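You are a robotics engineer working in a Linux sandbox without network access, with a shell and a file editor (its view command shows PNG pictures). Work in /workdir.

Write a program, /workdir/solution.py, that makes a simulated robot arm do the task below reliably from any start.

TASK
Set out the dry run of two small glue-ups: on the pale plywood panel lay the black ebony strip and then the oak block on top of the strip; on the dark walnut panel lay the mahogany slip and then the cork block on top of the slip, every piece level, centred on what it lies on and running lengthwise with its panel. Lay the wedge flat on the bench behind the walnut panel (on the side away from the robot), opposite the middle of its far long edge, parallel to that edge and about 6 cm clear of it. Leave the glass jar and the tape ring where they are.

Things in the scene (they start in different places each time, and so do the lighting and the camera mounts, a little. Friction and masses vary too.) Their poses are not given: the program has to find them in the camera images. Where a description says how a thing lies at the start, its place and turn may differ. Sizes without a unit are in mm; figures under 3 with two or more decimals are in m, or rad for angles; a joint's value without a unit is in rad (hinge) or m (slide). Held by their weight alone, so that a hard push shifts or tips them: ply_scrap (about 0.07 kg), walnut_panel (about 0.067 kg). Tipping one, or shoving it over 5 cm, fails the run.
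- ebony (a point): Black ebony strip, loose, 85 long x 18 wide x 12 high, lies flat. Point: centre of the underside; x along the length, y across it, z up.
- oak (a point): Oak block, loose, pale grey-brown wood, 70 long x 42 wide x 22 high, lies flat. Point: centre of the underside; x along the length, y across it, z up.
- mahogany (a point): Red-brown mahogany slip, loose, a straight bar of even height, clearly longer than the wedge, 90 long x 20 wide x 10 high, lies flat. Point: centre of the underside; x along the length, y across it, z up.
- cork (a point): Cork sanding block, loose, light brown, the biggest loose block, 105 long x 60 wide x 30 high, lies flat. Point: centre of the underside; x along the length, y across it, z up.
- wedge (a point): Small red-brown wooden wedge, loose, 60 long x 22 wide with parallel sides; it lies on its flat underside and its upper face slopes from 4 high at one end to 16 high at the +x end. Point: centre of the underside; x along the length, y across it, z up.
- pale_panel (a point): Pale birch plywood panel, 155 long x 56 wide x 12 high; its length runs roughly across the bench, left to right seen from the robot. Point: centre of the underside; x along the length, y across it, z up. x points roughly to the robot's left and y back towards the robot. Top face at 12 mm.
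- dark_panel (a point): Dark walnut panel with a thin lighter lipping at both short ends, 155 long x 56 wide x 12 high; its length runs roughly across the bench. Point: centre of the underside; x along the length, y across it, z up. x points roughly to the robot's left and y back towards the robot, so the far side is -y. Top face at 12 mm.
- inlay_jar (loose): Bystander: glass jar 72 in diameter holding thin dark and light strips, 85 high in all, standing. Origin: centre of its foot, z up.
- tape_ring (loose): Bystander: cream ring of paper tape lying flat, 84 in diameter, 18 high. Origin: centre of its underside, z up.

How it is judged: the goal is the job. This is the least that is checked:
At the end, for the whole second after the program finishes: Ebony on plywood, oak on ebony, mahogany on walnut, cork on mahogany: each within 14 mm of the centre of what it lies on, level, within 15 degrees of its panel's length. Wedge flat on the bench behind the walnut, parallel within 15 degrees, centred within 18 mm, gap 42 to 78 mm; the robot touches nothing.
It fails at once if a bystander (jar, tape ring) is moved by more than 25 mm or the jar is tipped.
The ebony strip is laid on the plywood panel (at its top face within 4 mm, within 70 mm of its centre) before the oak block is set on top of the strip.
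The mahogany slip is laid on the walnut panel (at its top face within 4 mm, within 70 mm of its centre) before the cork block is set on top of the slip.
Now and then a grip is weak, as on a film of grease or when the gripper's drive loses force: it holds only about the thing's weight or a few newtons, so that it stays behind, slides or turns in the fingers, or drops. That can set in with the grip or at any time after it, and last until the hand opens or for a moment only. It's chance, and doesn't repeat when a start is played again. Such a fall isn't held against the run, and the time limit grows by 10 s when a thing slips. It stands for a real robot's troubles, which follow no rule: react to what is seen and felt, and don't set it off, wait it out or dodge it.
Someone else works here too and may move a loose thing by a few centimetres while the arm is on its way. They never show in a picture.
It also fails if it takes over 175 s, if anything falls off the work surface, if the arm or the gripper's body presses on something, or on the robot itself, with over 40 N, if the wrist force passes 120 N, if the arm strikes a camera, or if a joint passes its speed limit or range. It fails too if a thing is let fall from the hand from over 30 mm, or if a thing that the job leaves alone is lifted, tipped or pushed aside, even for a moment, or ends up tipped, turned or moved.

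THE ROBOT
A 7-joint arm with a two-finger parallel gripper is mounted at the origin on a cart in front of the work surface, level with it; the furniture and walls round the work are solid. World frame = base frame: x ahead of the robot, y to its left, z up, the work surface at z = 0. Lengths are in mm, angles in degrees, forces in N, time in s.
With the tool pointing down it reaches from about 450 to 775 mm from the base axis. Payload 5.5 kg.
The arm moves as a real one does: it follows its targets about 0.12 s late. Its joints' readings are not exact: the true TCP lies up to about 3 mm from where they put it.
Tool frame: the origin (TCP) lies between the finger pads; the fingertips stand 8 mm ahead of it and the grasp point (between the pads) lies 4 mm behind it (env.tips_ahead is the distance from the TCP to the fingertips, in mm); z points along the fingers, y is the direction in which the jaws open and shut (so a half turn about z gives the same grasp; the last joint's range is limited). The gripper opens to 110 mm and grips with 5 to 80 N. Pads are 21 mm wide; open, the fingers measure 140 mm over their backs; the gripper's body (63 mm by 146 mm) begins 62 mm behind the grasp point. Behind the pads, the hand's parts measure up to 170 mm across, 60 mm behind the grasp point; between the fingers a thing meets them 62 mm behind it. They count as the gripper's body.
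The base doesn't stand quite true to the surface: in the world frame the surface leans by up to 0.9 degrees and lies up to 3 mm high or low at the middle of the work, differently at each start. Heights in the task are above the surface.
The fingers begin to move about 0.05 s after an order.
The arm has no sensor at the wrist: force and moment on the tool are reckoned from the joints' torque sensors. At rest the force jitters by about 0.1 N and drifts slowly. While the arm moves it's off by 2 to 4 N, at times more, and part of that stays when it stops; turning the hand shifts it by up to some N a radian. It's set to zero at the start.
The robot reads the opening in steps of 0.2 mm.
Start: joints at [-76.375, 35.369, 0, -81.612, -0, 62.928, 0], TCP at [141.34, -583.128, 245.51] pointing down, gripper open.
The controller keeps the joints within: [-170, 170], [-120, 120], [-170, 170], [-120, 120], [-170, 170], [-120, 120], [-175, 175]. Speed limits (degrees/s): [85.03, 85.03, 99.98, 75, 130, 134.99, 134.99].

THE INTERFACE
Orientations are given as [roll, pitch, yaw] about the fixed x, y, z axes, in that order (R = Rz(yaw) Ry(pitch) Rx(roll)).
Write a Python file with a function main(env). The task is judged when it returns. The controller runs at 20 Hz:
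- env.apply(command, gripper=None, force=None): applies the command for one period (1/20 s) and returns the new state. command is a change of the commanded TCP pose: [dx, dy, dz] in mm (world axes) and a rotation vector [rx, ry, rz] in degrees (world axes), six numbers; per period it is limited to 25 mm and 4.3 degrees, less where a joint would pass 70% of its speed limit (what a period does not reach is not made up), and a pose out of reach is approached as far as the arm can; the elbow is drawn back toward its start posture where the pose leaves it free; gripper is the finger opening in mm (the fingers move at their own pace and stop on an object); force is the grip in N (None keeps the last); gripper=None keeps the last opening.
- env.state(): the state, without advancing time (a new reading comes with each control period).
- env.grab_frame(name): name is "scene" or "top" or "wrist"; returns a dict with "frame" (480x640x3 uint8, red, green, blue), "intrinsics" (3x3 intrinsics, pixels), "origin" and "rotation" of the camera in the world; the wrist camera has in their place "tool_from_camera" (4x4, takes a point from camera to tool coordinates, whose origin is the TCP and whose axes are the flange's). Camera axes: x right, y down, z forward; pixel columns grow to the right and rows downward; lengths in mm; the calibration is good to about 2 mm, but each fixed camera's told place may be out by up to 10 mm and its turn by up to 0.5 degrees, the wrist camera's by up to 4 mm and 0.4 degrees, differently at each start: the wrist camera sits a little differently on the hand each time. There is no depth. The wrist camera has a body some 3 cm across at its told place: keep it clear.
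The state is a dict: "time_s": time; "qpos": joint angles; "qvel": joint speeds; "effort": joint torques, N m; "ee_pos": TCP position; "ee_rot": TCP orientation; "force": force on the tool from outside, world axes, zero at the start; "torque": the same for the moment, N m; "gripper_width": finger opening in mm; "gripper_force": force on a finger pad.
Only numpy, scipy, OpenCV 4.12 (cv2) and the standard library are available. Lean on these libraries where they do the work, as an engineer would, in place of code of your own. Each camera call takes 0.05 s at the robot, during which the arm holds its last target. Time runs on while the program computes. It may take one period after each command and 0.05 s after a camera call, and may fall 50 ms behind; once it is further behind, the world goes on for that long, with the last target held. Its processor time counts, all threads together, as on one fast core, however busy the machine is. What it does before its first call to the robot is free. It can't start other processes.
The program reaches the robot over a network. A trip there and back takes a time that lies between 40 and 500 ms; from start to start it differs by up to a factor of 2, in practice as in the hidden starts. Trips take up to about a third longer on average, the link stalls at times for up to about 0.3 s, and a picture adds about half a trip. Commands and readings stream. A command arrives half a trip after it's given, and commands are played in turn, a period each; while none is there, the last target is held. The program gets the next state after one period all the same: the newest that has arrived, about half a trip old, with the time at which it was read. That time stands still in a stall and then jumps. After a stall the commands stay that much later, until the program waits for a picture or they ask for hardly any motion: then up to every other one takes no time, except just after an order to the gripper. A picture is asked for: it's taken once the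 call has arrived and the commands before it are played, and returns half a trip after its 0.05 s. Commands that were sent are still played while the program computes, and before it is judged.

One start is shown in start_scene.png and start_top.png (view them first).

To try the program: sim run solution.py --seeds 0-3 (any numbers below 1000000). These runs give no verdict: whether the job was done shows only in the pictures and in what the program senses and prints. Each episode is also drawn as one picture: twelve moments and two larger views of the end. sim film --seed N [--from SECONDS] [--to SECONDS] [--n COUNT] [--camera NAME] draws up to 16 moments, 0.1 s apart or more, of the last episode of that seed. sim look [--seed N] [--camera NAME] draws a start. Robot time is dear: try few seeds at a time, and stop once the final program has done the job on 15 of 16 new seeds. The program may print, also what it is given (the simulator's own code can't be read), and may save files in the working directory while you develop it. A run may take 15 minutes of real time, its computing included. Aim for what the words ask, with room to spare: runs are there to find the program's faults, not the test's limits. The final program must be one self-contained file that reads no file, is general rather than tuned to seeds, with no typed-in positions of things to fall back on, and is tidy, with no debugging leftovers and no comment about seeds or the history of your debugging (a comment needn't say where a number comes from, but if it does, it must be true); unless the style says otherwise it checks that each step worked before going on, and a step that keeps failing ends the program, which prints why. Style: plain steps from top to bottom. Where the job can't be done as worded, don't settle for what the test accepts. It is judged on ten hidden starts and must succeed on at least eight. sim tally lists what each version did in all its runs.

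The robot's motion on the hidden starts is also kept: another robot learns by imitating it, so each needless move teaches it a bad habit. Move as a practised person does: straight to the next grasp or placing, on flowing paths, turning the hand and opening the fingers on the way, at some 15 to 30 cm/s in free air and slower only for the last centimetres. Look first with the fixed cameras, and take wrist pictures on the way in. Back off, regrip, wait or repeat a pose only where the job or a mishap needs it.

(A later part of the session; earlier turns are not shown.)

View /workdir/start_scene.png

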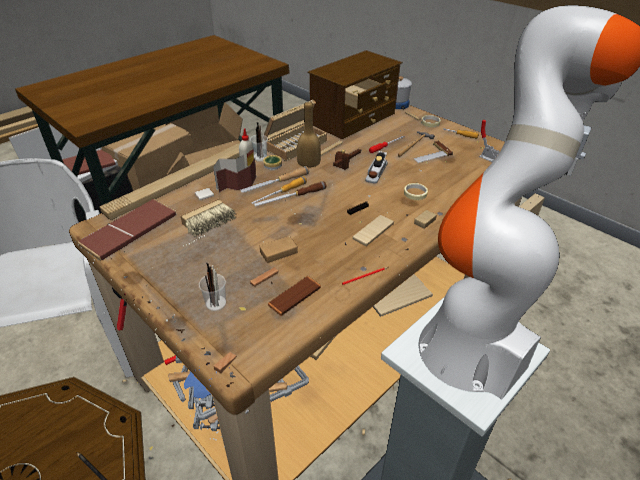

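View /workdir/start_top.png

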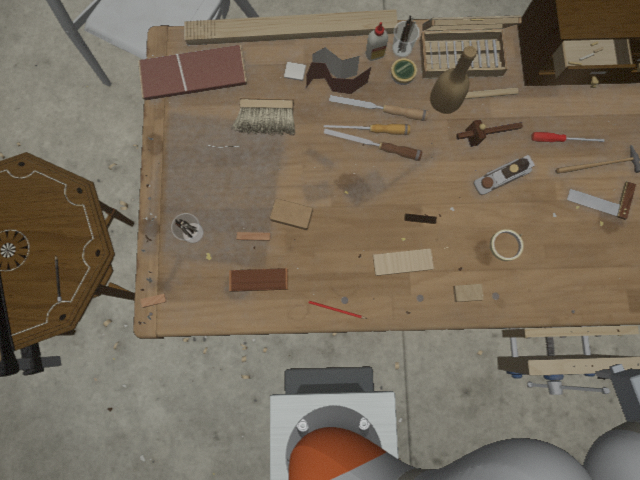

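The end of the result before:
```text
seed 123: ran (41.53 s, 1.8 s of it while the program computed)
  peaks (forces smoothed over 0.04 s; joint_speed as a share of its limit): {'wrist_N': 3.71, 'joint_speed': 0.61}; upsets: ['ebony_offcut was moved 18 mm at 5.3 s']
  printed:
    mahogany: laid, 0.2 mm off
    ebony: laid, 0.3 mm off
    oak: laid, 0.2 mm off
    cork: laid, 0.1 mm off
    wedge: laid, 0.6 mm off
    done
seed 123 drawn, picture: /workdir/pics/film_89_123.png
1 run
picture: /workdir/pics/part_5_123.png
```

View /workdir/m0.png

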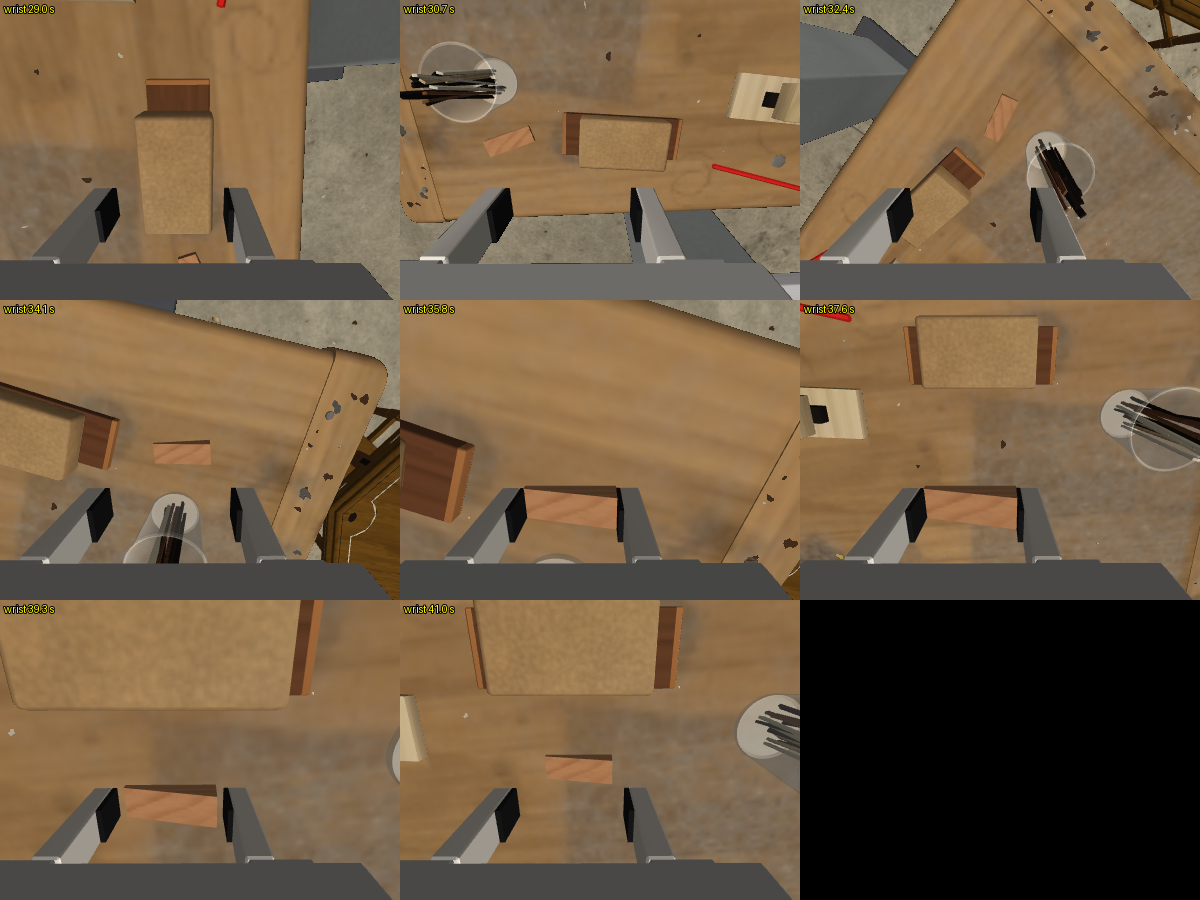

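```bash
cd /workdir && awk 'length>120' solution.py; python3 -m pyflakes solution.py; wc -l solution.py; sim run solution.py --seeds 200-203
```

```bash
cd /workdir && cat solution.py | sed -n 1,480p
```

```bash
cd /workdir && cat solution.py | sed -n '481,$p'
```

```text
1040 solution.py
seed 200: ran (35.58 s, 1.74 s of it while the program computed)
  peaks (forces smoothed over 0.04 s; joint_speed as a share of its limit): {'wrist_N': 5.06, 'joint_speed': 0.61}
  printed:
    ebony: laid, 0.5 mm off
    oak: laid, 0.3 mm off
    mahogany: laid, 0.2 mm off
    cork: laid, 0.3 mm off
    wedge: laid, 0.1 mm off
    done
seed 201: ran (37.49 s, 1.64 s of it while the program computed)
  peaks (forces smoothed over 0.04 s; joint_speed as a share of its limit): {'wrist_N': 4.82, 'joint_speed': 0.61}
  printed:
    ebony: laid, 0.3 mm off
    oak: laid, 0.4 mm off
    mahogany: laid, 0.3 mm off
    wedge: laid, 0.2 mm off
    cork: laid, 0.4 mm off
    done
seed 202: ran (37.94 s, 1.81 s of it while the program computed)
  peaks (forces smoothed over 0.04 s; joint_speed as a share of its limit): {'wrist_N': 3.06, 'joint_speed': 0.61}
  printed:
    ebony: laid, 0.3 mm off
    mahogany: laid, 0.4 mm off
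    cork: laid, 0.5 mm off
    oak: laid, 0.3 mm off
    wedge: laid, 0.5 mm off
    done
seed 203: ran (37.31 s, 1.65 s of it while the program computed)
  peaks (forces smoothed over 0.04 s; joint_speed as a share of its limit): {'wrist_N': 4.66, 'joint_speed': 0.61}; upsets: ['ebony_offcut was moved 23 mm at 4.6 s']
  printed:
    ebony: laid, 0.6 mm off
    mahogany: laid, 0.5 mm off
    oak: laid, 0.3 mm off
    cork: laid, 0.6 mm off
    wedge: laid, 0.6 mm off
    done
seed 200 drawn, picture: /workdir/pics/film_93_200.png
seed 201 drawn, picture: /workdir/pics/film_93_201.png
seed 202 drawn, picture: /workdir/pics/film_93_202.png
seed 203 drawn, picture: /workdir/pics/film_93_203.png
4 run
```

```text
"""Sets out two dry glue-ups and a wedge on the bench.

The fixed cameras find every thing roughly.  The wrist camera, calibrated on the
finger pads, then measures each one on the way in by fitting its edges; the known
size gives the height as well, so the stiff arm never has to feel for the bench.
Lengths are in mm and angles in degrees.  A pose is a 4x4 matrix.
"""
import itertools
from collections import namedtuple

import cv2
import numpy as np
from scipy.ndimage import convolve1d
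from scipy.spatial.transform import Rotation

cv2.setNumThreads(1)

# `rise` is how much higher the +x end is than the middle.  `tone` is the top face's
# (brightness, red over green, green over blue) as log ratios to the bench's.
Shape = namedtuple("Shape", "length width height rise tone")
SHAPES = {
    "pale_panel": Shape(155, 56, 12, 0, (0.31, -0.09, -0.10)),
    "dark_panel": Shape(155, 56, 12, 0, (-0.53, 0.18, 0.01)),
    "ebony": Shape(85, 18, 12, 0, (-1.15, -0.06, -0.16)),
    "mahogany": Shape(90, 20, 10, 0, (0.05, 0.07, -0.01)),
    "wedge": Shape(60, 22, 10, 6, (0.11, 0.06, -0.02)),
    "oak": Shape(70, 42, 22, 0, (0.18, -0.08, -0.07)),
    "cork": Shape(105, 60, 30, 0, (0.07, -0.01, -0.01)),
}
# `rims` are the (radius, height) of pale circles to know a bystander by.
Round = namedtuple("Round", "radius height rims")
ROUNDS = {"tape_ring": Round(42, 18, [(39, 18)]),
          "inlay_jar": Round(37, 100, [(35.5, 85), (23, 2)])}     # with headroom for the fingers' carriages
JAR_MARGIN = Round(44, 102, [])      # room round the glass, which only the fixed cameras place
JAR_STRIPS = Round(25, 150, [])      # room round the strips, which stand out of it
SUPPORT = {"ebony": "pale_panel", "oak": "ebony", "mahogany": "dark_panel", "cork": "mahogany"}
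PIECES = (*SUPPORT, "wedge")
WEDGE_GAP = 60
LIPPING = 5              # width of the walnut panel's lipping
INSET = {"cork": 1.0, "mahogany": -0.2, "wedge": -0.3}   # how far inside its size a piece's edges show

WORK_AREA = np.array([(310.0, -600.0), (780.0, 520.0)])
REACH = (425, 780)
TIPS = 8                 # fingertips ahead of the TCP
PAD = (21, 3, 26)        # a pad's size along the tool's x, y and z
PAD_END = 6.8            # where the pads seem to end, for heights by sight to agree with touch
FINGER_THICKNESS = 15
BODY = (63, 150)         # the gripper's body along the tool's x and y
BODY_BEHIND = 64         # where it begins behind the TCP


class Failure(Exception):
    """A step that cannot be made to work."""


# ---------------------------------------------------------------- geometry

def pose(xyz=(0, 0, 0), rpy=(0, 0, 0)):
    matrix = np.eye(4)
    matrix[:3, :3] = Rotation.from_euler("xyz", rpy, degrees=True).as_matrix()
    matrix[:3, 3] = xyz
    return matrix


def transform(matrix, points):
    return np.asarray(points) @ matrix[:3, :3].T + matrix[:3, 3]


def heading(matrix):
    return np.degrees(np.arctan2(matrix[1, 0], matrix[0, 0]))


def tilt(matrix):
    return np.degrees(np.arccos(min(1.0, abs(matrix[2, 2]))))


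def off_line(angle):
    """The angle between two undirected lines, in [-90, 90)."""
    return (angle + 90) % 180 - 90


def box(low, high):
    """A box's eight corners; bits 2, 1 and 0 of the index choose the x, y and z side."""
    return np.array(list(itertools.product(*zip(low, high))), float)


def corners(shape):
    points = box((-shape.length / 2, -shape.width / 2, 0),
                 (shape.length / 2, shape.width / 2, shape.height))
    points[1::2, 2] += shape.rise * np.sign(points[1::2, 0])
    return points


FACES = np.array([(0, 1, 3, 2), (4, 6, 7, 5), (0, 4, 5, 1), (2, 3, 7, 6), (0, 2, 6, 4), (1, 5, 7, 3)])


def visible_edges(solid, eye, style):
    """The edges of a box that can be seen from `eye`: (one end, other end, shading).

    Side faces are dark, so towards the top face's middle the picture brightens over their
    upper edge (shading 1) and mostly darkens over their lower edge (-0.2).  The style is
    "sharp", "rounded" (all upper edges are shaded so) or "black" (only the outline shows).
    """
    a, b, c = (solid[FACES[:, i]] for i in range(3))
    facing = FACES[np.sum(np.cross(b - a, c - b) * (eye - a), axis=1) > 0]
    pairs = np.sort(np.stack([facing, np.roll(facing, 1, axis=1)], -1).reshape(-1, 2))
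    pairs, count = np.unique(pairs, axis=0, return_counts=True)
    if style == "black":
        return [(*solid[pair], -1) for pair in pairs[count == 1]]
    upper_ends = np.sum(pairs % 2, axis=1)
    shading = 1.0 * ((upper_ends == 2) & ((count == 2) | (style == "rounded"))) - 0.2 * (upper_ends == 0)
    return [(*solid[pair], shade) for pair, shade in zip(pairs, shading)]


# ---------------------------------------------------------------- pictures

TONE = np.float32([(1 / 3, 1 / 3, 1 / 3), (1, -1, 0), (0, 1, -1)])
CONTRAST = np.float32([1, 2.5, 1.2])     # weights of the tone channels in an edge
TONE_SPREAD = np.float32([(0.35, 0.05, 0.05), (0, 0.2, 0), (0, 0, 0.2)])   # far tones vary more
SUM = np.ones((1, 3), np.float32)


class View:
    """A picture, where it was taken from and which of its pixels are not hidden."""

    def __init__(self, shot, camera):
        self.rgb = shot["frame"].astype(np.float32)
        self.tone = cv2.transform(cv2.log(self.rgb + 12), TONE)
        self.intrinsics = shot["intrinsics"]
        self.camera = camera
        self.clear = np.zeros(self.rgb.shape[:2], np.uint8)
        self.clear[4:-4, 4:-4] = 1

    def projection(self):
        return self.intrinsics @ np.linalg.inv(self.camera)[:3]

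    def project(self, points):
        matrix = self.projection()
        image = points @ matrix[:, :3].T + matrix[:, 3]
        return image[..., :2] / image[..., 2:]

    def hide(self, points):
        """Marks the pixels behind a convex solid as hidden."""
        hull = cv2.convexHull(np.int32(np.rint(self.project(points))))
        cv2.fillConvexPoly(self.clear, hull, 0)
        cv2.polylines(self.clear, [hull], True, 0, 7)

    def plan(self, area, z, step):
        """Tone and visibility on a level grid at height z: columns along x, rows along y."""
        grid = np.array([(step, 0, area[0][0]), (0, step, area[0][1]), (0, 0, z), (0, 0, 1)])
        size = tuple(int(n) for n in np.rint((area[1] - area[0]) / step))
        return [cv2.warpPerspective(image, self.projection() @ grid, size,
                                    flags=cv2.INTER_LINEAR | cv2.WARP_INVERSE_MAP)
                for image in (self.tone, self.clear)]


def around(centre, span):
    return np.array([centre[:2] - span, centre[:2] + span], float)


def outline_scores(view, shape, area, base, headings, step):
    """How well a top face matches in outline and tone, for each heading, y and x of a grid."""
    rim = int(np.hypot(shape.length, shape.width) / 2 / step) + 2
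    tone, clear = view.plan(area + [[-rim * step], [rim * step]], base + shape.height, step)
    hidden = cv2.erode(clear, np.ones((3, 3))) == 0
    tone = cv2.GaussianBlur(tone, (0, 0), 0.7)
    gx, gy = (cv2.Sobel(tone, -1, *axis, scale=0.25) * CONTRAST for axis in ((1, 0), (0, 1)))
    xx, xy, yy = (cv2.transform(g, SUM) for g in (gx * gx, gx * gy, gy * gy))
    spread = np.float32([0.15, 0.04, 0.07]) + np.abs(np.float32(shape.tone)) @ TONE_SPREAD
    likeness = 1 / (1 + cv2.transform(((tone - np.float32(shape.tone)) / spread) ** 2, SUM) / 2)
    likeness[hidden] = 0.45
    likeness = cv2.blur(likeness, (3, 3))
    rows, columns = np.array(hidden.shape) - 2 * rim

    def edges_across(normal):
        c, s = np.float32(normal)
        energy = c * c * xx + 2 * c * s * xy + s * s * yy
        strength = np.maximum(2 * energy - xx - yy, 0) / (energy + np.float32(0.09 ** 2))
        strength[hidden] = 0.1
        return strength

    def mean_at(image, offsets):
        cells = np.rint(offsets / step).astype(int) + rim
        return sum(image[y:y + rows, x:x + columns] for x, y in cells) / len(cells)

    scores = []
    for angle in np.radians(headings):
        u, v = np.array([(np.cos(angle), np.sin(angle)), (-np.sin(angle), np.cos(angle))])
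        along = np.outer(np.linspace(-0.44, 0.44, 8) * shape.length, u)
        across = np.outer(np.linspace(-0.35, 0.35, 4) * shape.width, v)
        sides, ends = edges_across(v), edges_across(u)
        outline = sum(np.sqrt(mean_at(sides, along + k * shape.width / 2 * v) + 0.02)
                      + np.sqrt(mean_at(ends, across + k * shape.length / 2 * u) + 0.02)
                      for k in (-1, 1)) / 4
        inside = 0.95 * along + np.outer([1, -1] * 4, v) * max(shape.width / 2 - 5, 0)
        scores.append(outline * mean_at(likeness, inside))
    return np.array(scores)


def search(views, shape, area, base, taken=(), headings=np.arange(0, 180, 6), step=2.5):
    """The best level pose of a shape in an area, off the `taken` outlines, and its score.

    The first view gives the place; any others, less exactly aligned, only vote.
    """
    scores = outline_scores(views[0], shape, area, base, headings, step)
    for view in views[1:]:
        votes = outline_scores(view, shape, area, base, headings, step)
        scores += [np.maximum(cv2.dilate(layer, np.ones((7, 7))), 0.3) for layer in votes]
    best = scores.max(axis=0)
    y, x = np.indices(best.shape) * step + area[0][::-1, None, None]
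    best[np.hypot(x, y) > REACH[1]] = 0
    for outline in taken:
        cv2.fillConvexPoly(best, np.int32((outline - area[0]) / step), 0)
    cell = np.unravel_index(best.argmax(), best.shape)
    angle = headings[scores[:, cell[0], cell[1]].argmax()]
    return pose((x[cell], y[cell], base), (0, 0, angle)), best[cell] / len(views)


def search_round(views, shape, area, base, step=2.0):
    """The centre of a bystander's pale rims, and its score."""
    rim = int(shape.radius / step) + 2
    y, x = np.mgrid[-rim:rim + 1, -rim:rim + 1] * step
    scores = []
    for (order, view), (radius, height) in itertools.product(enumerate(views), shape.rims):
        circle = np.float32(np.exp(-0.5 * ((np.hypot(x, y) - radius) / step) ** 2))
        tone, clear = view.plan(area + [[-rim * step], [rim * step]], base + height, step)
        pale = tone[..., 0] - tone[..., 1] - tone[..., 2]
        ridge = np.clip(cv2.morphologyEx(pale, cv2.MORPH_TOPHAT, np.ones((13, 13))), 0, 0.5) * clear
        score = cv2.filter2D(ridge, -1, circle / circle.sum()) - cv2.blur(ridge, (2 * rim, 2 * rim))
        scores.append((cv2.dilate(score, np.ones((7, 7))) if order else score)[rim:-rim, rim:-rim])
    _, score, _, cell = cv2.minMaxLoc(np.mean(scores, axis=0))
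    return pose((*(area[0] + np.array(cell) * step), base)), score


def nearest_edges(view, pixels, normals, shading, reach, faint):
    """For each pixel the distance along its normal to a near, strong edge, and that edge's weight."""
    offsets = np.arange(-reach - 2, reach + 2.1, 0.5)
    profile = 0
    for aside in (-2, -1, 0, 1, 2):
        line = (pixels + aside * normals[:, ::-1] * (1, -1))[:, None] + offsets[:, None] * normals[:, None]
        profile = profile + cv2.remap(view.rgb, np.float32(line), None, cv2.INTER_LINEAR) / 5
    change = cv2.transform(profile[:, 3:] - profile[:, :-3], TONE) * CONTRAST
    against = np.clip(-np.sign(change[:, 1:-1, 0]) * shading[:, None], 0, 0.9)
    change = np.linalg.norm(change, axis=2) / (profile.mean(axis=(1, 2))[:, None] + 12)
    before, here, after = change[:, :-2], change[:, 1:-1], change[:, 2:]
    offsets = offsets[1:-4] + 0.75
    weight = here ** 2 / (here ** 2 + faint ** 2) * ((here >= before) & (here > after)) * (1 - against)
    pick = np.arange(len(pixels)), np.argmax(weight * np.exp(-0.5 * (offsets / reach) ** 2), axis=1)
    bend = np.minimum(before[pick] - 2 * here[pick] + after[pick], -1e-6)
    return offsets[pick[1]] + np.clip(0.25 * (before[pick] - after[pick]) / bend, -0.5, 0.5), weight[pick]


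def edge_points(view, solids, where, style):
    """Points along the visible edges, with their inward normals in the picture and their shading."""
    eye = transform(np.linalg.inv(where), view.camera[:3, 3])
    rows = []
    for solid in solids:
        inside = (solid if style == "black" else solid[1::2]).mean(axis=0)
        for a, b, shading in visible_edges(solid, eye, style):
            first, last, middle = view.project(transform(where, [a, b, inside]))
            size = np.linalg.norm(last - first)
            if size > 7:
                normal = (last - first)[::-1] * (1, -1) / size
                normal *= np.copysign(1, normal @ (middle - first))
                shares = np.linspace(3 / size, 1 - 3 / size, int(np.clip(size / 3, 2, 12)))
                rows.append(np.c_[a + np.outer(shares, b - a), np.tile((*normal, shading), (len(shares), 1))])
    rows = np.vstack(rows)
    return rows[:, :3], rows[:, 3:5], rows[:, 5]


Fit = namedtuple("Fit", "pose quality seen")


def merit(fit):
    return fit.quality * min(1, 0.5 + fit.seen)


def fit_edges(view, solids, start, doubt, reaches, style, guess=None):
    """Moves boxes from the pose `start` until their edges lie on the picture's.

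    `doubt` is the uncertainty of `start` along and about its own axes.  The result has the
    share of the unhidden edge points that met an edge and the share that was unhidden.
    """
    current, quality, seen = start if guess is None else guess, 0.0, 0.0
    offset = np.linalg.inv(start) @ current
    moved = np.r_[offset[:3, 3], Rotation.from_matrix(offset[:3, :3]).as_euler("xyz", degrees=True)]
    prior = np.diag(1 / np.square(doubt))
    for reach in reaches:
        points, normals, shading = edge_points(view, solids, current, style)
        pixels = view.project(transform(current, points))
        usable = cv2.remap(view.clear, np.float32(pixels[None]), None, cv2.INTER_NEAREST)[0] > 0
        if usable.sum() < 8:
            return Fit(start, 0.0, 0.0)
        points, normals, pixels = points[usable], normals[usable], pixels[usable]
        gaps, strength = nearest_edges(view, pixels, normals, shading[usable], reach,
                                       faint=0.035 if style == "rounded" else 0.06)
        nudged = np.array([transform(current @ nudge, points) for nudge in NUDGES])
        slopes = np.sum((view.project(nudged) - pixels) * normals, axis=2).T / NUDGE
        change = np.zeros(6)
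        for _ in range(4):
            weight = strength / (1 + ((gaps - slopes @ change) / (0.25 * reach)) ** 2)
            change = np.linalg.solve(slopes.T * weight @ slopes + prior,
                                     slopes.T * weight @ gaps - prior @ moved)
        moved += change
        current = start @ pose(moved[:3], moved[3:])
        quality = np.mean(strength * np.exp(-0.5 * (gaps - slopes @ change) ** 2))
        seen = usable.mean()
    return Fit(current, quality, seen)


JOGS = [(0, 0, 0), (1, 1, 1), (1, -1, -1), (-1, 1, -1), (-1, -1, 1), (1, 0, 0), (-1, 0, 0), (2, 0, 0), (-2, 0, 0)]
NUDGE = 0.01
NUDGES = [pose(row[:3], row[3:]) for row in NUDGE * np.eye(6)]


def fit_best(view, solids, start, doubt, style):
    """Like fit_edges, but from many starts: close parallel edges are easily confused, faint ones missed."""
    def best_of(guesses):
        return max((fit_edges(view, solids, start, doubt, (3, 2), style, guess) for guess in guesses), key=merit).pose

    where = fit_edges(view, solids, start, doubt, (8, 5), style).pose
    where = best_of(where @ pose(np.minimum(doubt[:3], (2.5, 1, 3)) * jog) for jog in JOGS)
    if doubt[2] > 5:
        # Other heights, with either end of the top face kept where it is in the picture.
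        rays = view.camera[:3, 3] - transform(where, solids[0][1::2].reshape(2, 2, 3).mean(axis=1))
        where = best_of([where] + [pose(ray * up / ray[2]) @ where for ray in rays for up in (-12, -8, -4, 4, 8, 12)])
    return fit_edges(view, solids, start, doubt, (2, 2), style, where)


def model_of(name):
    """The boxes whose edges show on a piece or panel, and the style of those edges."""
    shape = SHAPES[name]
    solids = [corners(shape)]
    solids[0][:, :2] -= INSET.get(name, 0) * np.sign(solids[0][:, :2])
    if name == "dark_panel":
        x, y = shape.length / 2 - LIPPING, shape.width / 2
        solids.append(box((-x, -y, shape.height), (x, y, shape.height)))
    return solids, {"ebony": "black", "cork": "rounded"}.get(name, "sharp")


def fit_thing(view, name, start, doubt):
    solids, style = model_of(name)
    return fit_best(view, solids, start, doubt, style)


def calibrate_mount(shot, opening):
    """The wrist camera's pose on the hand, corrected by where it sees the finger pads."""
    told = shot["tool_from_camera"]
    pads = [box((-PAD[0] / 2, y, PAD_END - PAD[2]), (PAD[0] / 2, y + PAD[1], PAD_END))
            for y in (opening / 2, -opening / 2 - PAD[1])]
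    view, doubt = View(shot, told), (4, 4, 4, 0.1, 0.1, 0.3)
    starts = [pose((x, y, 0)) for x in (-6, -3, 0, 3, 6) for y in (-3, 0, 3)]
    rough = max((fit_edges(view, pads, np.eye(4), doubt, (6, 3), "black", start) for start in starts), key=merit)
    fit = fit_edges(view, pads, np.eye(4), doubt, (3, 2, 2), "black", rough.pose)
    return np.linalg.inv(fit.pose) @ told, fit.quality


# ---------------------------------------------------------------- the arm

PERIOD = 0.05
FAST, CAREFUL, SLOW = 280, 170, 45                   # mm/s
JOINT_RATES = np.array([50, 50, 46, 80, 82])         # degrees/s, of joints 1, 2, 4, 6 and 7
TURN_RATE = 78
WRIST_RANGE = 166
GRIP, LIGHT_GRIP = 20, 7                             # N
WIDEST = 110
CAMERA_BODY = box((-100, -37, -149), (-64, -1, -113))


def tool_pose(spot):
    """A spot is the TCP's x, y, z with the hand's yaw and its pitch away from straight down."""
    return pose(spot[:3], (180, spot[4], spot[3]))


def azimuth(point):
    return np.degrees(np.arctan2(point[1], point[0]))


def joint_angles(spots):
    """Joints 1, 2, 4, 6 and 7 with the hand pointing down and the elbow up; good enough for pacing."""
    out, up = np.hypot(spots[:, 0], spots[:, 1]), spots[:, 2] - 85
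    half_bend = np.arccos(np.minimum(np.hypot(out, up) / 820, 0.99))
    shoulder = np.arctan2(out, up) - half_bend
    base = azimuth(spots.T)
    return np.c_[base, np.degrees([shoulder, 2 * half_bend, shoulder + 2 * half_bend]).T, base - spots[:, 3]]


def route(start, end):
    """Closely spaced spots on a straight line, bowed out where it would pass too near the base."""
    spots = np.linspace(start, end, 25)
    radius = np.hypot(spots[:, 0], spots[:, 1])
    least = np.linspace(min(radius[0], REACH[0] + 20), min(radius[-1], REACH[0] + 20), len(spots))
    spots[:, :2] *= np.maximum(least / radius, 1)[:, None]
    return spots


class Arm:
    def __init__(self, env):
        self.env = env
        self.state = env.state()
        self.spot = self.measured_spot(180 + azimuth(self.state["ee_pos"]))
        self.parked = self.spot.copy()
        self.mount, self.mount_quality = None, 0.0

    def measured_spot(self, near_yaw):
        _, pitch, yaw = self.state["ee_rot"]
        return np.r_[self.state["ee_pos"], near_yaw + (yaw - near_yaw + 180) % 360 - 180, pitch]

    @property
    def opening(self):
        return self.state["gripper_width"]

    @property
    def tool(self):
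        return pose(self.state["ee_pos"], self.state["ee_rot"])

    def step(self, spot, opening=None, force=None):
        turn = Rotation.from_matrix(tool_pose(spot)[:3, :3] @ tool_pose(self.spot)[:3, :3].T)
        command = np.r_[spot[:3] - self.spot[:3], turn.as_rotvec(degrees=True)]
        self.state = self.env.apply(command, gripper=opening, force=force)
        self.spot = spot

    def move(self, legs, opening=None, from_leg=0, force=None, stop=lambda: False):
        """One smooth motion through legs of (spot, speed).

        The fingers get their order as leg `from_leg` begins.  If `stop` comes true
        the arm brakes, rising as it does so, and the result is False.
        """
        spots, times, starts = [self.spot], [0.0], []
        for end, speed in legs:
            starts.append(times[-1])
            line = route(spots[-1], end)
            steps = np.abs(np.diff(line, axis=0))
            needs = np.c_[np.linalg.norm(steps[:, :3], axis=1) / speed,
                          np.hypot(steps[:, 3], steps[:, 4]) / TURN_RATE,
                          np.abs(np.diff(joint_angles(line), axis=0)) / JOINT_RATES]
            spots.extend(line[1:])
            times.extend(times[-1] + np.cumsum(needs.max(axis=1) + 1e-6))
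        window = np.hanning(9)[1:-1]
        lead = len(window) // 2
        clock = np.arange(1 - lead, np.ceil(times[-1] / PERIOD) + lead + 1) * PERIOD
        path = np.transpose([np.interp(clock, times, column) for column in np.transpose(spots)])
        path = convolve1d(path, window / window.sum(), axis=0, mode="nearest")
        order_at = np.searchsorted(clock, starts[from_leg])
        for index, spot in enumerate(path):
            pace = spot - self.spot
            self.step(spot, *((opening, force) if index == order_at else ()))
            if stop():
                if pace[2] <= 0:
                    pace[2] = 8
                for share in (0.75, 0.5, 0.25):
                    self.step(self.spot + share * pace)
                return False
        return True

    def yaws_for(self, point, line):
        """The yaws along a line that the wrist can reach at a point, the one with the least turning first."""
        yaws = line + 180.0 * np.arange(-3, 4)
        yaws = yaws[np.abs(yaws - azimuth(point) - 180) < WRIST_RANGE]
        return sorted(yaws, key=lambda yaw: abs(yaw - self.spot[3]))

    def look(self, empty):
        """A wrist picture from a settled arm, with the hand's own parts marked as hidden."""
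        for _ in range(2):
            self.step(self.spot)
        for _ in range(3):
            shot = self.env.grab_frame("wrist")
            self.state = self.env.state()
            if np.abs(self.state["qvel"]).max() < 1.2:
                break
        if np.linalg.norm(self.state["ee_pos"] - self.spot[:3]) > 2:
            self.spot = self.measured_spot(self.spot[3])
        if empty and self.mount_quality < 0.9:
            mount, quality = calibrate_mount(shot, self.opening)
            if quality > self.mount_quality:
                self.mount, self.mount_quality = mount, quality
        if self.mount_quality < 0.6:
            raise Failure("the wrist camera cannot make out the finger pads")
        view = View(shot, self.tool @ self.mount)
        for part in hand_parts(self.opening):
```

```text
            view.hide(transform(self.tool, part))
        return view


def hand_parts(opening):
    """Boxes round the two fingers and the gripper's body, in the tool frame."""
    fingers = [box((-PAD[0] / 2, y, -BODY_BEHIND), (PAD[0] / 2, y + FINGER_THICKNESS, TIPS))
               for y in (opening / 2, -opening / 2 - FINGER_THICKNESS)]
    x, y = BODY[0] / 2, max(BODY[1], opening + 60) / 2
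    return fingers + [box((-x, -y, -BODY_BEHIND - 25), (x, y, -BODY_BEHIND))]


# ---------------------------------------------------------------- what lies where

LEVEL = (5, 5, 8, 0.3, 0.3, 5)       # doubts for a thing lying flat
ASKEW = (8, 8, 12, 12, 12, 8)        # and for one that may lean on something
FOUND = 0.5                          # the least quality of a fit to act on
FOUND_AGAIN = 0.62                   # the same for a fallen piece, which could be lying anyhow


def cylinder(size):
    return [(size.radius * np.cos(angle), size.radius * np.sin(angle), z)
            for angle in np.radians(range(0, 360, 15)) for z in (0, size.height)]


def solid_of(name, where):
    """Points whose hull holds a thing, in the world."""
    return transform(where, corners(SHAPES[name]) if name in SHAPES else cylinder(ROUNDS[name]))


def footprint(points):
    return cv2.convexHull(np.float32(points[:, :2]))[:, 0]


def gap_between(a, b):
    """The distance between two footprints, negative where they overlap."""
    overlap = cv2.intersectConvexConvex(a, b)[0]
    if overlap > 0:
        return -np.sqrt(overlap)
    return min(-cv2.pointPolygonTest(outline, (float(x), float(y)), True)
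               for outline, points in ((a, b), (b, a)) for x, y in points)


def room_for(parts, obstacles):
    """The least sideways gap between solids and the obstacles that stand higher than their underside."""
    return min((gap_between(footprint(part), footprint(thing)) for thing in obstacles for part in parts
                if part[:, 2].min() < thing[:, 2].max() + 1
                and np.linalg.norm(part[:, :2].mean(axis=0) - thing[:, :2].mean(axis=0)) < 180), default=50)


def hide_floor(view):
    """Hides the wide, pale grey areas round the bench, whose edge could pass for the cork's."""
    bright, red, _ = cv2.split(cv2.blur(view.tone, (3, 3)))
    _, labels, stats, _ = cv2.connectedComponentsWithStats(np.uint8((red < -0.07) & (bright > 0.08)))
    floor = (stats[:, cv2.CC_STAT_AREA] > 8000)[labels] & (labels > 0)
    view.clear[cv2.dilate(np.uint8(floor), np.ones((7, 7))) > 0] = 0


def search_slip(views, taken):
    """Finds the mahogany slip, telling it from the wedge of the same wood by which way round both fit best."""
    first = search(views, SHAPES["mahogany"], WORK_AREA, 0, taken, step=3)
    second = search(views, SHAPES["mahogany"], WORK_AREA, 0,
                    taken + [footprint(box(first[0][:3, 3] - 35, first[0][:3, 3] + 35))], step=3)
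    as_wedge = [search(views, SHAPES["wedge"], around(where[:3, 3], 30), 0, step=3)[1] for where, _ in (first, second)]
    return first if first[1] + as_wedge[1] >= second[1] + as_wedge[0] else second


class Bench:
    """What is known of the things on the bench and of the bench's own height."""

    def __init__(self):
        self.poses = {}
        self.rough = {}          # places from the fixed cameras that the wrist has not bettered yet
        self.errors = []         # how far off such places turned out to be
        self.levels = []         # (x, y, z) of the surface under measured things
        self.homes = {}          # where each thing lay at first
        self.laid = set()
        self.top = None

    def surface(self, point):
        """The surface's height at a point: a plane through the measurements, held level while they are few."""
        def terms(x, y):
            return np.array([2.5, 0.008 * (x - 550), 0.008 * y])
        if not self.levels:
            return 0.0
        rows = np.array([terms(x, y) for x, y, _ in self.levels])
        heights = np.array(self.levels)[:, 2]
        return terms(*point[:2]) @ np.linalg.solve(rows.T @ rows + 0.5 * np.eye(3), rows.T @ heights)

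    def survey(self, env, names):
        """Finds the named things with the fixed cameras, away from where they were already sought."""
        shots = [env.grab_frame(camera) for camera in ("top", "scene")]
        views = [View(shot, pose(shot["origin"], shot["rotation"])) for shot in shots]
        for view in views:
            view.tone -= np.median(view.plan(WORK_AREA * (1, 0.7) + [(60, 0), (-60, 0)], 0, 8)[0], axis=(0, 1))
        self.top = View(shots[0], views[0].camera)
        self.top.tone = views[0].tone
        seen = [[search([view], SHAPES[name], WORK_AREA, 0, headings=np.arange(66, 115, 6), step=3)[0][:3, 3]
                 for name in ("pale_panel", "dark_panel")] for view in views]
        shifts = [shift for shift in np.subtract(*seen) if np.linalg.norm(shift) < 50]
        if shifts:
            views[1].camera[:3, 3] += np.mean(shifts, axis=0)
        taken = [footprint(solid_of(name, where)) for name, where in self.poses.items()
                 if name not in names and name in SUPPORT]
        taken += [footprint(box(self.poses[name][:3, 3] - 40, self.poses[name][:3, 3] + 40))
                  for name in names if name in self.rough]
        for name in names:
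            if name == "cork":
                hide_floor(views[0])
            if name in ROUNDS:
                where, score = search_round(views, ROUNDS[name], WORK_AREA, 0)
            elif name == "mahogany" and "wedge" in names:
                where, score = search_slip(views, taken)
            else:
                where, score = search(views, SHAPES[name], WORK_AREA, 0, taken, step=3)
            if score < (0.03 if name in ROUNDS else 0.35):
                raise Failure(f"the fixed cameras do not show the {name}")
            self.rough[name] = where
            taken.append(footprint(solid_of(name, where)))
            if name != "inlay_jar":
                for view in views:
                    view.hide(solid_of(name, where))
        self.correct_rough()

    def correct_rough(self):
        error = np.median(self.errors, axis=0) if self.errors else np.zeros(2)
        for name, where in self.rough.items():
            self.poses[name] = pose((*error, self.surface(where[:3, 3]))) @ where

    def note(self, name, where):
        """Takes in a pose measured with the wrist camera.  A first one also tells of the bench and the top camera."""
        rough = self.rough.pop(name, None)
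        if name not in self.homes:
            error = where[:2, 3] - rough[:2, 3]
            if np.linalg.norm(error) < 25:
                self.errors.append(error)
            if name in SHAPES:
                self.levels.append(where[:3, 3])
            self.homes[name] = where
        sunk = self.surface(where[:3, 3]) - where[2, 3]
        if len(self.levels) > 3 and sunk > -3:        # by now the plane is surer than one measurement
            where = pose((0, 0, min(sunk, 3.5))) @ where
        self.poses[name] = where
        self.correct_rough()

    def dropped(self, name, where):
        """Expects a piece below where it fell from, and doubts the laid ones it may have hit."""
        self.poses[name] = pose((*where[:2, 3], self.surface(where[:3, 3])), (0, 0, heading(where)))
        outline = footprint(solid_of(name, self.poses[name]))
        covered = {SUPPORT.get(other) for other in (*self.laid, name)}
        self.laid -= {other for other in self.laid - covered
                      if gap_between(outline, footprint(solid_of(other, self.poses[other]))) < 40}

    def match_tone(self, view, centre):
        """Refers a wrist picture's tones to the bench's, by comparing it with the top picture."""
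        area = around(centre, 160)
        (tone, clear), (reference, _) = view.plan(area, 0, 8), self.top.plan(area, 0, 8)
        view.tone -= np.median((tone - reference)[clear > 0], axis=0)

    def can_rest(self, name, where):
        """Whether a thing in this pose would be lying on the bench or on something under it."""
        solid, floor = solid_of(name, where), self.surface(where[:3, 3])
        under = [thing[:, 2].max() for thing in self.obstacles([name], round_jar=())
                 if gap_between(footprint(solid), footprint(thing)) < 2]
        slack = 6 if len(self.levels) > 3 and name in self.homes else 14
        return floor - slack < solid[:, 2].min() < max([floor] + under) + slack and (bool(under) or tilt(where) < 4)

    def measure(self, view, name, span, doubt=LEVEL, lifts=(0,)):
        """The best fit of a thing within `span` of where it was, lying `lifts` above the bench."""
        shape, was = SHAPES[name], self.poses[name]
        lookalike = {"wedge": "mahogany", "mahogany": "wedge"}.get(name)
        taken = [footprint(solid_of(lookalike, self.poses[lookalike]))] if lookalike else []
        headings = np.arange(0, 180, 5) if span > 30 else heading(was) + np.arange(-10, 11, 5)
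        fits = []
        for lift in lifts:
            start, score = search([view], shape, around(was[:3, 3], span), self.surface(was[:3, 3]) + lift,
                                  taken, headings, step=2)
            if score > 0.25:
                fits += [fit_thing(view, name, start @ pose(rpy=(0, 0, turn)), doubt)
                         for turn in ((0, 180) if shape.rise else (0,))]
        return max((fit for fit in fits if self.can_rest(name, fit.pose)), key=merit, default=Fit(was, 0.0, 0.0))

    def measure_neighbours(self, view, point, but):
        """Betters the rough places of things that the fingers will come near."""
        for name in [name for name in self.rough if name not in but and name != "inlay_jar"]:
            was = self.poses[name]
            if gap_between(footprint(solid_of(name, was)), footprint(box(point - 30, point + 30))) > 35:
                continue
            if name in ROUNDS:
                where, score = search_round([view], ROUNDS[name], around(was[:3, 3], 20), was[2, 3], step=1.5)
                if score > 0.12:
                    self.note(name, where)
            else:
                fit = self.measure(view, name, 44)
                if fit.quality > 0.7 and fit.seen > 0.6:
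                    self.note(name, fit.pose)

    def obstacles(self, but, round_jar=(JAR_MARGIN, JAR_STRIPS)):
        """The solids on the bench, with some more to keep out of round the jar."""
        solids = [solid_of(name, where) for name, where in self.poses.items() if name not in but]
        return solids + [transform(self.poses["inlay_jar"], cylinder(size)) for size in round_jar]

    def near_jar(self, point):
        return np.linalg.norm(point[:2] - self.poses["inlay_jar"][:2, 3]) < 125

    def safe_height(self, start, end, below, but):
        """The TCP height at which the hand, with `below` mm under the TCP, clears all on its way."""
        way = route(start, end)[:, :2]
        height = max(self.surface(start), self.surface(end)) + below + 25
        for thing in self.obstacles(but):
            distance = np.linalg.norm(way[:, None] - thing[:, :2], axis=2).min()
            top = thing[:, 2].max()
            if distance < (80 if top < 120 else 50):
                height = max(height, top + below + 18)
            elif distance < 95:
                height = max(height, top - BODY_BEHIND + 10)
        return height

    def goal(self, name):
        """Where a piece belongs."""
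        if name == "wedge":
            return self.wedge_goal(*self.wedge_offset())
        support = SUPPORT[name]
        x, y, z = self.poses[support][:3, 3]
        return pose((x, y, z + SHAPES[support].height), (0, 0, heading(self.poses[support])))

    def wedge_goal(self, along=0, gap=WEDGE_GAP):
        panel = self.poses["dark_panel"]
        line = 90 + off_line(heading(panel) - 90)
        apart = (SHAPES["dark_panel"].width + SHAPES["wedge"].width) / 2 + gap
        goal = pose(panel[:3, 3], (0, 0, line)) @ pose((along, -apart, 0))
        goal[2, 3] = self.surface(goal[:3, 3])
        return goal

    def wedge_offset(self):
        """The wedge's offset from the panel's middle and its gap: as asked, unless a bystander is in the way."""
        bystanders = self.obstacles(but=SHAPES)

        def cost(offset):
            goal = self.wedge_goal(*offset)
            parts = [transform(goal @ pose((0, 0, TIPS + 3), (180, 0, 0)), part) for part in hand_parts(32)]
            room = room_for(parts + [solid_of("wedge", goal)], bystanders)
            return 10 * max(4 - room, 0) + np.hypot(offset[0], offset[1] - WEDGE_GAP)
        if cost((0, WEDGE_GAP)) == 0:
            return 0, WEDGE_GAP
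        return min(itertools.product(range(-15, 16, 3), range(WEDGE_GAP - 15, WEDGE_GAP + 16, 3)), key=cost)

    def in_place(self, name):
        where, goal = self.poses[name], self.goal(name)
        along, across, up = np.abs(transform(np.linalg.inv(goal), where[:3, 3]))
        return (along < 6 and across < 4.5 and up < 5 and tilt(where) < 5
                and abs(off_line(heading(where) - heading(goal))) < 6)


# ---------------------------------------------------------------- the steps

HOVER = 68                  # the TCP's height over a piece's top for the wrist picture
TIP_CLEARANCE = 3.3         # fingertips over what a piece lies on
THIN_END_CLEARANCE = 1.7    # the same when the wedge has to be taken by its ends
LET_GO = 0.6                # a piece's underside over its support when the fingers open
TRIES = 5

Grasp = namedtuple("Grasp", "spot width opening")


def travel(arm, bench, end, below=TIPS, but=(), **options):
    """Rises clear of everything on the way and goes over to `end`, all in one motion."""
    safe = bench.safe_height(arm.spot, end, below, but)
    legs = []
    if arm.spot[2] < safe:
        legs.append((np.r_[arm.spot[:2], safe, arm.spot[3:]], CAREFUL))
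    from_leg = len(legs)
    if end[2] < safe:
        legs.append((np.r_[end[:2], safe, end[3:]], FAST))
    return arm.move(legs + [(end, FAST)], from_leg=from_leg, **options)


def descend(arm, end, aligned_at, **options):
    """Comes down on `end`: over it by `aligned_at` mm above, and slowly for the last centimetre."""
    above = min(aligned_at, arm.spot[2] - end[2])
    return arm.move([(end + (0, 0, above, 0, 0), CAREFUL), (end + (0, 0, min(above, 10), 0, 0), CAREFUL),
                     (end, SLOW)], **options)


def next_piece(arm, bench):
    """The first piece of the shortest order in which the rest can be laid."""
    rest = [name for name in PIECES if name not in bench.laid]
    needs = {name: {SUPPORT.get(name, "mahogany")} for name in rest}
    goals = {name: bench.poses[SUPPORT.get(SUPPORT[name], SUPPORT[name])] for name in SUPPORT}
    goals["wedge"] = bench.wedge_goal()
    for name in set(rest) - {"wedge"}:
        if "wedge" in rest and gap_between(footprint(solid_of(name, bench.poses[name])),
                                           footprint(solid_of("wedge", goals["wedge"]))) < 45:
            needs["wedge"].add(name)

    def length(order):
        if any(needs[name] & set(order[i:]) for i, name in enumerate(order)):
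            return np.inf
        stops = [arm.spot[:2]] + [p[:2, 3] for name in order for p in (bench.poses[name], goals[name])]
        return np.linalg.norm(np.diff(stops, axis=0), axis=1).sum()
    return min(itertools.permutations(rest), key=length)[0]


def look_at(arm, bench, name, height, span, fallen):
    """Goes over where a piece is thought to be and measures it."""
    shape, was = SHAPES[name], bench.poses[name]
    x, y, z = was[:3, 3]
    over = np.array([x, y, z + shape.height + height, arm.yaws_for((x, y), heading(was))[0], 0])
    opening = shape.width + 38
    if bench.near_jar(over):        # stay above the jar, with the hand already turned to miss it
        over[2] = max(over[2], z + ROUNDS["inlay_jar"].height + TIPS)
        grasp = choose_grasp(arm, bench, name)
        if grasp and grasp.width == shape.length:
            over[3], opening = grasp.spot[3], min(shape.length + 20, WIDEST)
    travel(arm, bench, over, opening=opening)
    view = arm.look(empty=True)
    bench.match_tone(view, over)
    fit = bench.measure(view, name, span, lifts=(0, 12, 23) if fallen else (0,))
    if fallen and fit.quality < 0.8:
        leaning = bench.measure(view, name, span, ASKEW, lifts=(5, 15))
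        fit = leaning if leaning.quality > fit.quality + 0.08 else fit
    return view, fit


def find(arm, bench, name, fallen):
    """Ends over a piece with its pose well measured, looking further afield if it is not where it was."""
    needed = FOUND_AGAIN if fallen and name != "cork" else FOUND
    view, fit = look_at(arm, bench, name, HOVER, 66, fallen)
    if fit.quality < needed:
        print(f"{name}: not where it was, looking from higher up")
        view, fit = look_at(arm, bench, name, HOVER + 90, 130, fallen)
    if fit.quality < needed:
        print(f"{name}: lost, asking the fixed cameras")
        travel(arm, bench, arm.parked)
        bench.survey(arm.env, [name])
        view, fit = look_at(arm, bench, name, HOVER, 66, fallen)
    off_centre = np.linalg.norm(fit.pose[:2, 3] - arm.spot[:2]) > 15
    too_high = arm.spot[2] - fit.pose[2, 3] > HOVER + 70
    if fit.quality >= needed and (too_high or off_centre and fit.seen < 0.87):
        bench.poses[name] = fit.pose
        view, fit = look_at(arm, bench, name, HOVER, 36, fallen)
    if fit.quality < needed:
        return False
    bench.note(name, fit.pose)
    if not fallen:
        bench.homes[name] = bench.poses[name]
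    bench.measure_neighbours(view, fit.pose[:3, 3], but=[name])
    return True


def choose_grasp(arm, bench, name):
    """The grasp nearest the piece's middle, across it if possible, that leaves the hand room; or None."""
    shape, where = SHAPES[name], bench.poses[name]
    lowest = max(TIP_CLEARANCE, shape.height - 17)
    depths = [tips for tips in (lowest, 14.5, 20) if tips == lowest or tips < shape.height - 7]
    shifts = sorted(np.linspace(-0.33, 0.33, 11) * shape.length, key=abs)
    end_depths = [THIN_END_CLEARANCE] if shape.rise else depths
    across = [(0, 0, shift, tips, slack) for shift in shifts for tips in depths for slack in (16, 9)]
    by_ends = [(90, side, 0, tips, slack) for side in (0, -1) for tips in end_depths for slack in (16, 9)]
    rolled = abs(where[2, 1]) > 0.15          # leaning sideways, only its ends stand upright
    end_on = bench.near_jar(arm.spot) and abs(off_line(arm.spot[3] - heading(where))) > 60
    options = by_ends + across if rolled or end_on else across + by_ends
    for round_jar, enough in (([JAR_MARGIN, JAR_STRIPS], 3), ([JAR_STRIPS], 12), ([], 12)):
        obstacles = bench.obstacles([name], round_jar)
        best, best_room = None, -0.5
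        for turn, side, shift, tips, slack in options:
            width = shape.length if turn else shape.width
            x, y, z = transform(where, (shift, 0, shape.height / 2))
            yaw = arm.yaws_for((x, y), heading(where) + turn)[side]
            spot = np.array([x, y, z - shape.height / 2 + tips + TIPS, yaw, 0])
            opening = min(width + slack + shape.height * abs(where[2, 0 if turn else 1]), WIDEST)
            room = room_for([transform(tool_pose(spot), part) for part in hand_parts(opening) + [CAMERA_BODY]],
                            obstacles)
            if room > best_room + 0.5:
                best, best_room = Grasp(spot, width, opening), room
            if room > enough:
                break
        if best:
            return best
    return None


def pitch_in_hand(held):
    return np.degrees(np.arctan2(-held[0, 2], -held[2, 2]))


def pick_up(arm, bench, name, grasp):
    """Closes the fingers on a piece and returns its pose in the hand."""
    aligned_at = np.inf if bench.near_jar(grasp.spot) else SHAPES[name].height + 12
    descend(arm, grasp.spot, aligned_at, opening=grasp.opening)
    for _ in range(4):
        arm.step(grasp.spot, 0, GRIP)
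    held = np.linalg.inv(tool_pose(grasp.spot)) @ bench.poses[name]
    squared = pose(rpy=(180, 0, 90 * np.round(heading(held) / 90)))
    return pose((held[0, 3], 0, held[2, 3]), (0, pitch_in_hand(held), 0)) @ squared


def spot_for(arm, goal, held):
    """The hand's spot that brings the held piece to `goal`."""
    yaw = arm.yaws_for(goal[:3, 3], heading(goal) + 90 * np.round(heading(held) / 90))[0]
    spot = np.array([0, 0, 0, yaw, 0.0])
    spot[:3] = goal[:3, 3] - transform(tool_pose(spot), held[:3, 3]) + (0, 0, LET_GO)
    return spot


def measure_in_hand(view, arm, name, held):
    """The held piece's pose in the hand, where it may have slid or turned about the pads."""
    solids, style = model_of(name)
    solids = [transform(held, solid) for solid in solids]
    fit = fit_best(view, solids, arm.tool, (3, 0.5, 0.1, 0.1, 0.1, 0.5), style)
    eased = fit_best(view, solids, arm.tool, (4, 0.5, 3, 0.1, 5, 0.5), style)
    if eased.quality > fit.quality + 0.1:
        fit = eased
    if fit.quality < 0.7:
        loose = (10, 0.5, 8, 0.3, 20, 0.5)
        starts = [arm.tool @ pose((0, 0, drop), (0, pitch, 0)) for drop in (0, 5) for pitch in range(-60, 61, 10)]
        rough = max((fit_edges(view, solids, start, loose, (10, 6, 3), style) for start in starts), key=merit)
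        slipped = fit_best(view, solids, rough.pose, loose, style)
        fit = slipped if slipped.quality > fit.quality + 0.1 else fit
    return np.linalg.inv(arm.tool) @ fit.pose @ held if fit.quality > 0.4 else held


def levelled(held):
    """The pose in the hand that a turned piece pivots to about the pads as it is set down."""
    pivot = pose((0, 0, TIPS - 5))
    return pivot @ pose(rpy=(0, -pitch_in_hand(held), 0)) @ np.linalg.inv(pivot) @ held


def check_support(view, bench, name):
    """Measures what a piece goes on or beside.  False if that is a strip that has left its place."""
    if name == "wedge":
        bench.measure_neighbours(view, bench.wedge_goal()[:3, 3], but=[name])
        return True
    support = SUPPORT[name]
    if support in SUPPORT:
        fit = fit_thing(view, support, bench.poses[support], (3, 3, 0.1, 0.1, 0.1, 1))
        if fit.seen < 0.15:
            return True
        bench.poses[support] = fit.pose
        return fit.quality > FOUND and bench.in_place(support)
    fit = bench.measure(view, support, 60)
    if fit.quality > 0.6:
        bench.note(support, fit.pose)
        if name == "mahogany" and "wedge" in bench.laid and not bench.in_place("wedge"):
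            bench.laid.discard("wedge")
    if support in bench.rough:
        raise Failure(f"the wrist camera cannot make out the {support}")
    return True


def lay(arm, bench, name, grasp):
    """Takes a piece to its place and lets it go.  The bench then knows where it is, or is likely to be."""
    shape, home = SHAPES[name], bench.homes[name]
    held = pick_up(arm, bench, name, grasp)
    last_held = [tool_pose(grasp.spot)]

    def lost(least=min(shape.width, shape.height + 4) / 2):
        if arm.opening > least:
            if arm.opening > grasp.width - 2:
                last_held[0] = arm.tool
            return False
        bench.dropped(name, last_held[0] @ held)
        print(f"{name}: slipped out of the fingers")
        return True

    # Carry it over.  A block stops a little beyond its place, so that the strip's end shows.
    over = spot_for(arm, bench.goal(name), held)
    if SUPPORT.get(name) in SUPPORT:
        over[:3] = transform(tool_pose(over), (shape.length / 2 - 28, 0, -30))
    else:
        over[2] += 45
    if not travel(arm, bench, over, below=held[2, 3], but=[name], stop=lost):
        return

    # See how it sits in the hand and where exactly it goes.
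    view = arm.look(empty=False)
    if lost():
        return
    bench.match_tone(view, over)
    seen = measure_in_hand(view, arm, name, held)
    view.hide(solid_of(name, arm.tool @ seen))
    held, turned = levelled(seen), tilt(seen) > 4
    if turned:
        print(f"{name}: turned {tilt(seen):.0f} degrees in the fingers")
    if abs(arm.opening - grasp.width) > 3:
        print(f"{name}: not held by its sides, putting it back")
        goal = home
    elif check_support(view, bench, name):
        goal = bench.goal(name)
    else:
        print(f"{SUPPORT[name]}: no longer in place, putting the {name} back")
        bench.laid.discard(SUPPORT[name])
        goal = home
    if goal is home:
        over = spot_for(arm, goal, held) + (0, 0, 40, 0, 0)
        if not travel(arm, bench, over, below=held[2, 3], but=[name], stop=lost):
            return

    # Set it down.  Held lightly at the last, it gives in the fingers and pivots level as it lands.
    spot = spot_for(arm, goal, held)
    spot[2] = max(spot[2], goal[2, 3] + TIPS + THIN_END_CLEARANCE)
    least = arm.opening - 2.5
    if not descend(arm, spot, 18, force=LIGHT_GRIP, from_leg=2, stop=lambda: lost(least)):
        return
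    arm.step(spot, min(grasp.width + 11, WIDEST))

    # Check how it lies.
    view = arm.look(empty=False)
    expected = tool_pose(spot) @ held
    expected[2, 3] = goal[2, 3]
    fit = fit_thing(view, name, expected, (3, 3, 0.5, 2, 1, 3))
    bench.poses[name] = fit.pose if fit.quality > FOUND else expected
    if fit.quality > FOUND and goal is not home and bench.in_place(name):
        bench.laid.add(name)


def do_job(arm, bench):
    # Find everything with the fixed cameras, the plainest things first.
    bench.survey(arm.env, ["tape_ring", "pale_panel", "dark_panel", "inlay_jar",
                           "ebony", "mahogany", "wedge", "oak", "cork"])

    name, tries = None, dict.fromkeys(PIECES, 0)
    while len(bench.laid) < len(PIECES):
        # Stay with a piece until it is laid, unless the strip it goes on needs laying again.
        if name is None or name in bench.laid or SUPPORT.get(name) in set(PIECES) - bench.laid:
            name = next_piece(arm, bench)
        tries[name] += 1
        if tries[name] > TRIES:
            raise Failure(f"the {name} is still not in place after {TRIES} tries")

        # Go over it and measure it.  After a mishap it may turn out to lie right.
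        again = tries[name] > 1
        if not find(arm, bench, name, fallen=again):
            continue
        if again and SUPPORT.get(name) not in bench.rough and bench.in_place(name):
            bench.laid.add(name)
            print(f"{name}: lies in place")
            continue

        # Pick it up, lay it and check how it lies.
        grasp = choose_grasp(arm, bench, name)
        if grasp is None:
            raise Failure(f"there is no room for the fingers round the {name}")
        lay(arm, bench, name, grasp)
        if name in bench.laid:
            print(f"{name}: laid, {np.linalg.norm((bench.poses[name] - bench.goal(name))[:2, 3]):.1f} mm off")

    along, gap = bench.wedge_offset()
    if (along, gap) != (0, WEDGE_GAP):
        print(f"a bystander is in the wedge's way: it lies {abs(along)} mm off the middle, {gap} mm clear")


def main(env):
    arm, bench = Arm(env), Bench()
    try:
        do_job(arm, bench)
        print("done")
    except Failure as failure:
        print(f"stopped: {failure}")
    arm.move([(arm.spot + (0, 0, 60, 0, 0), CAREFUL)])
```

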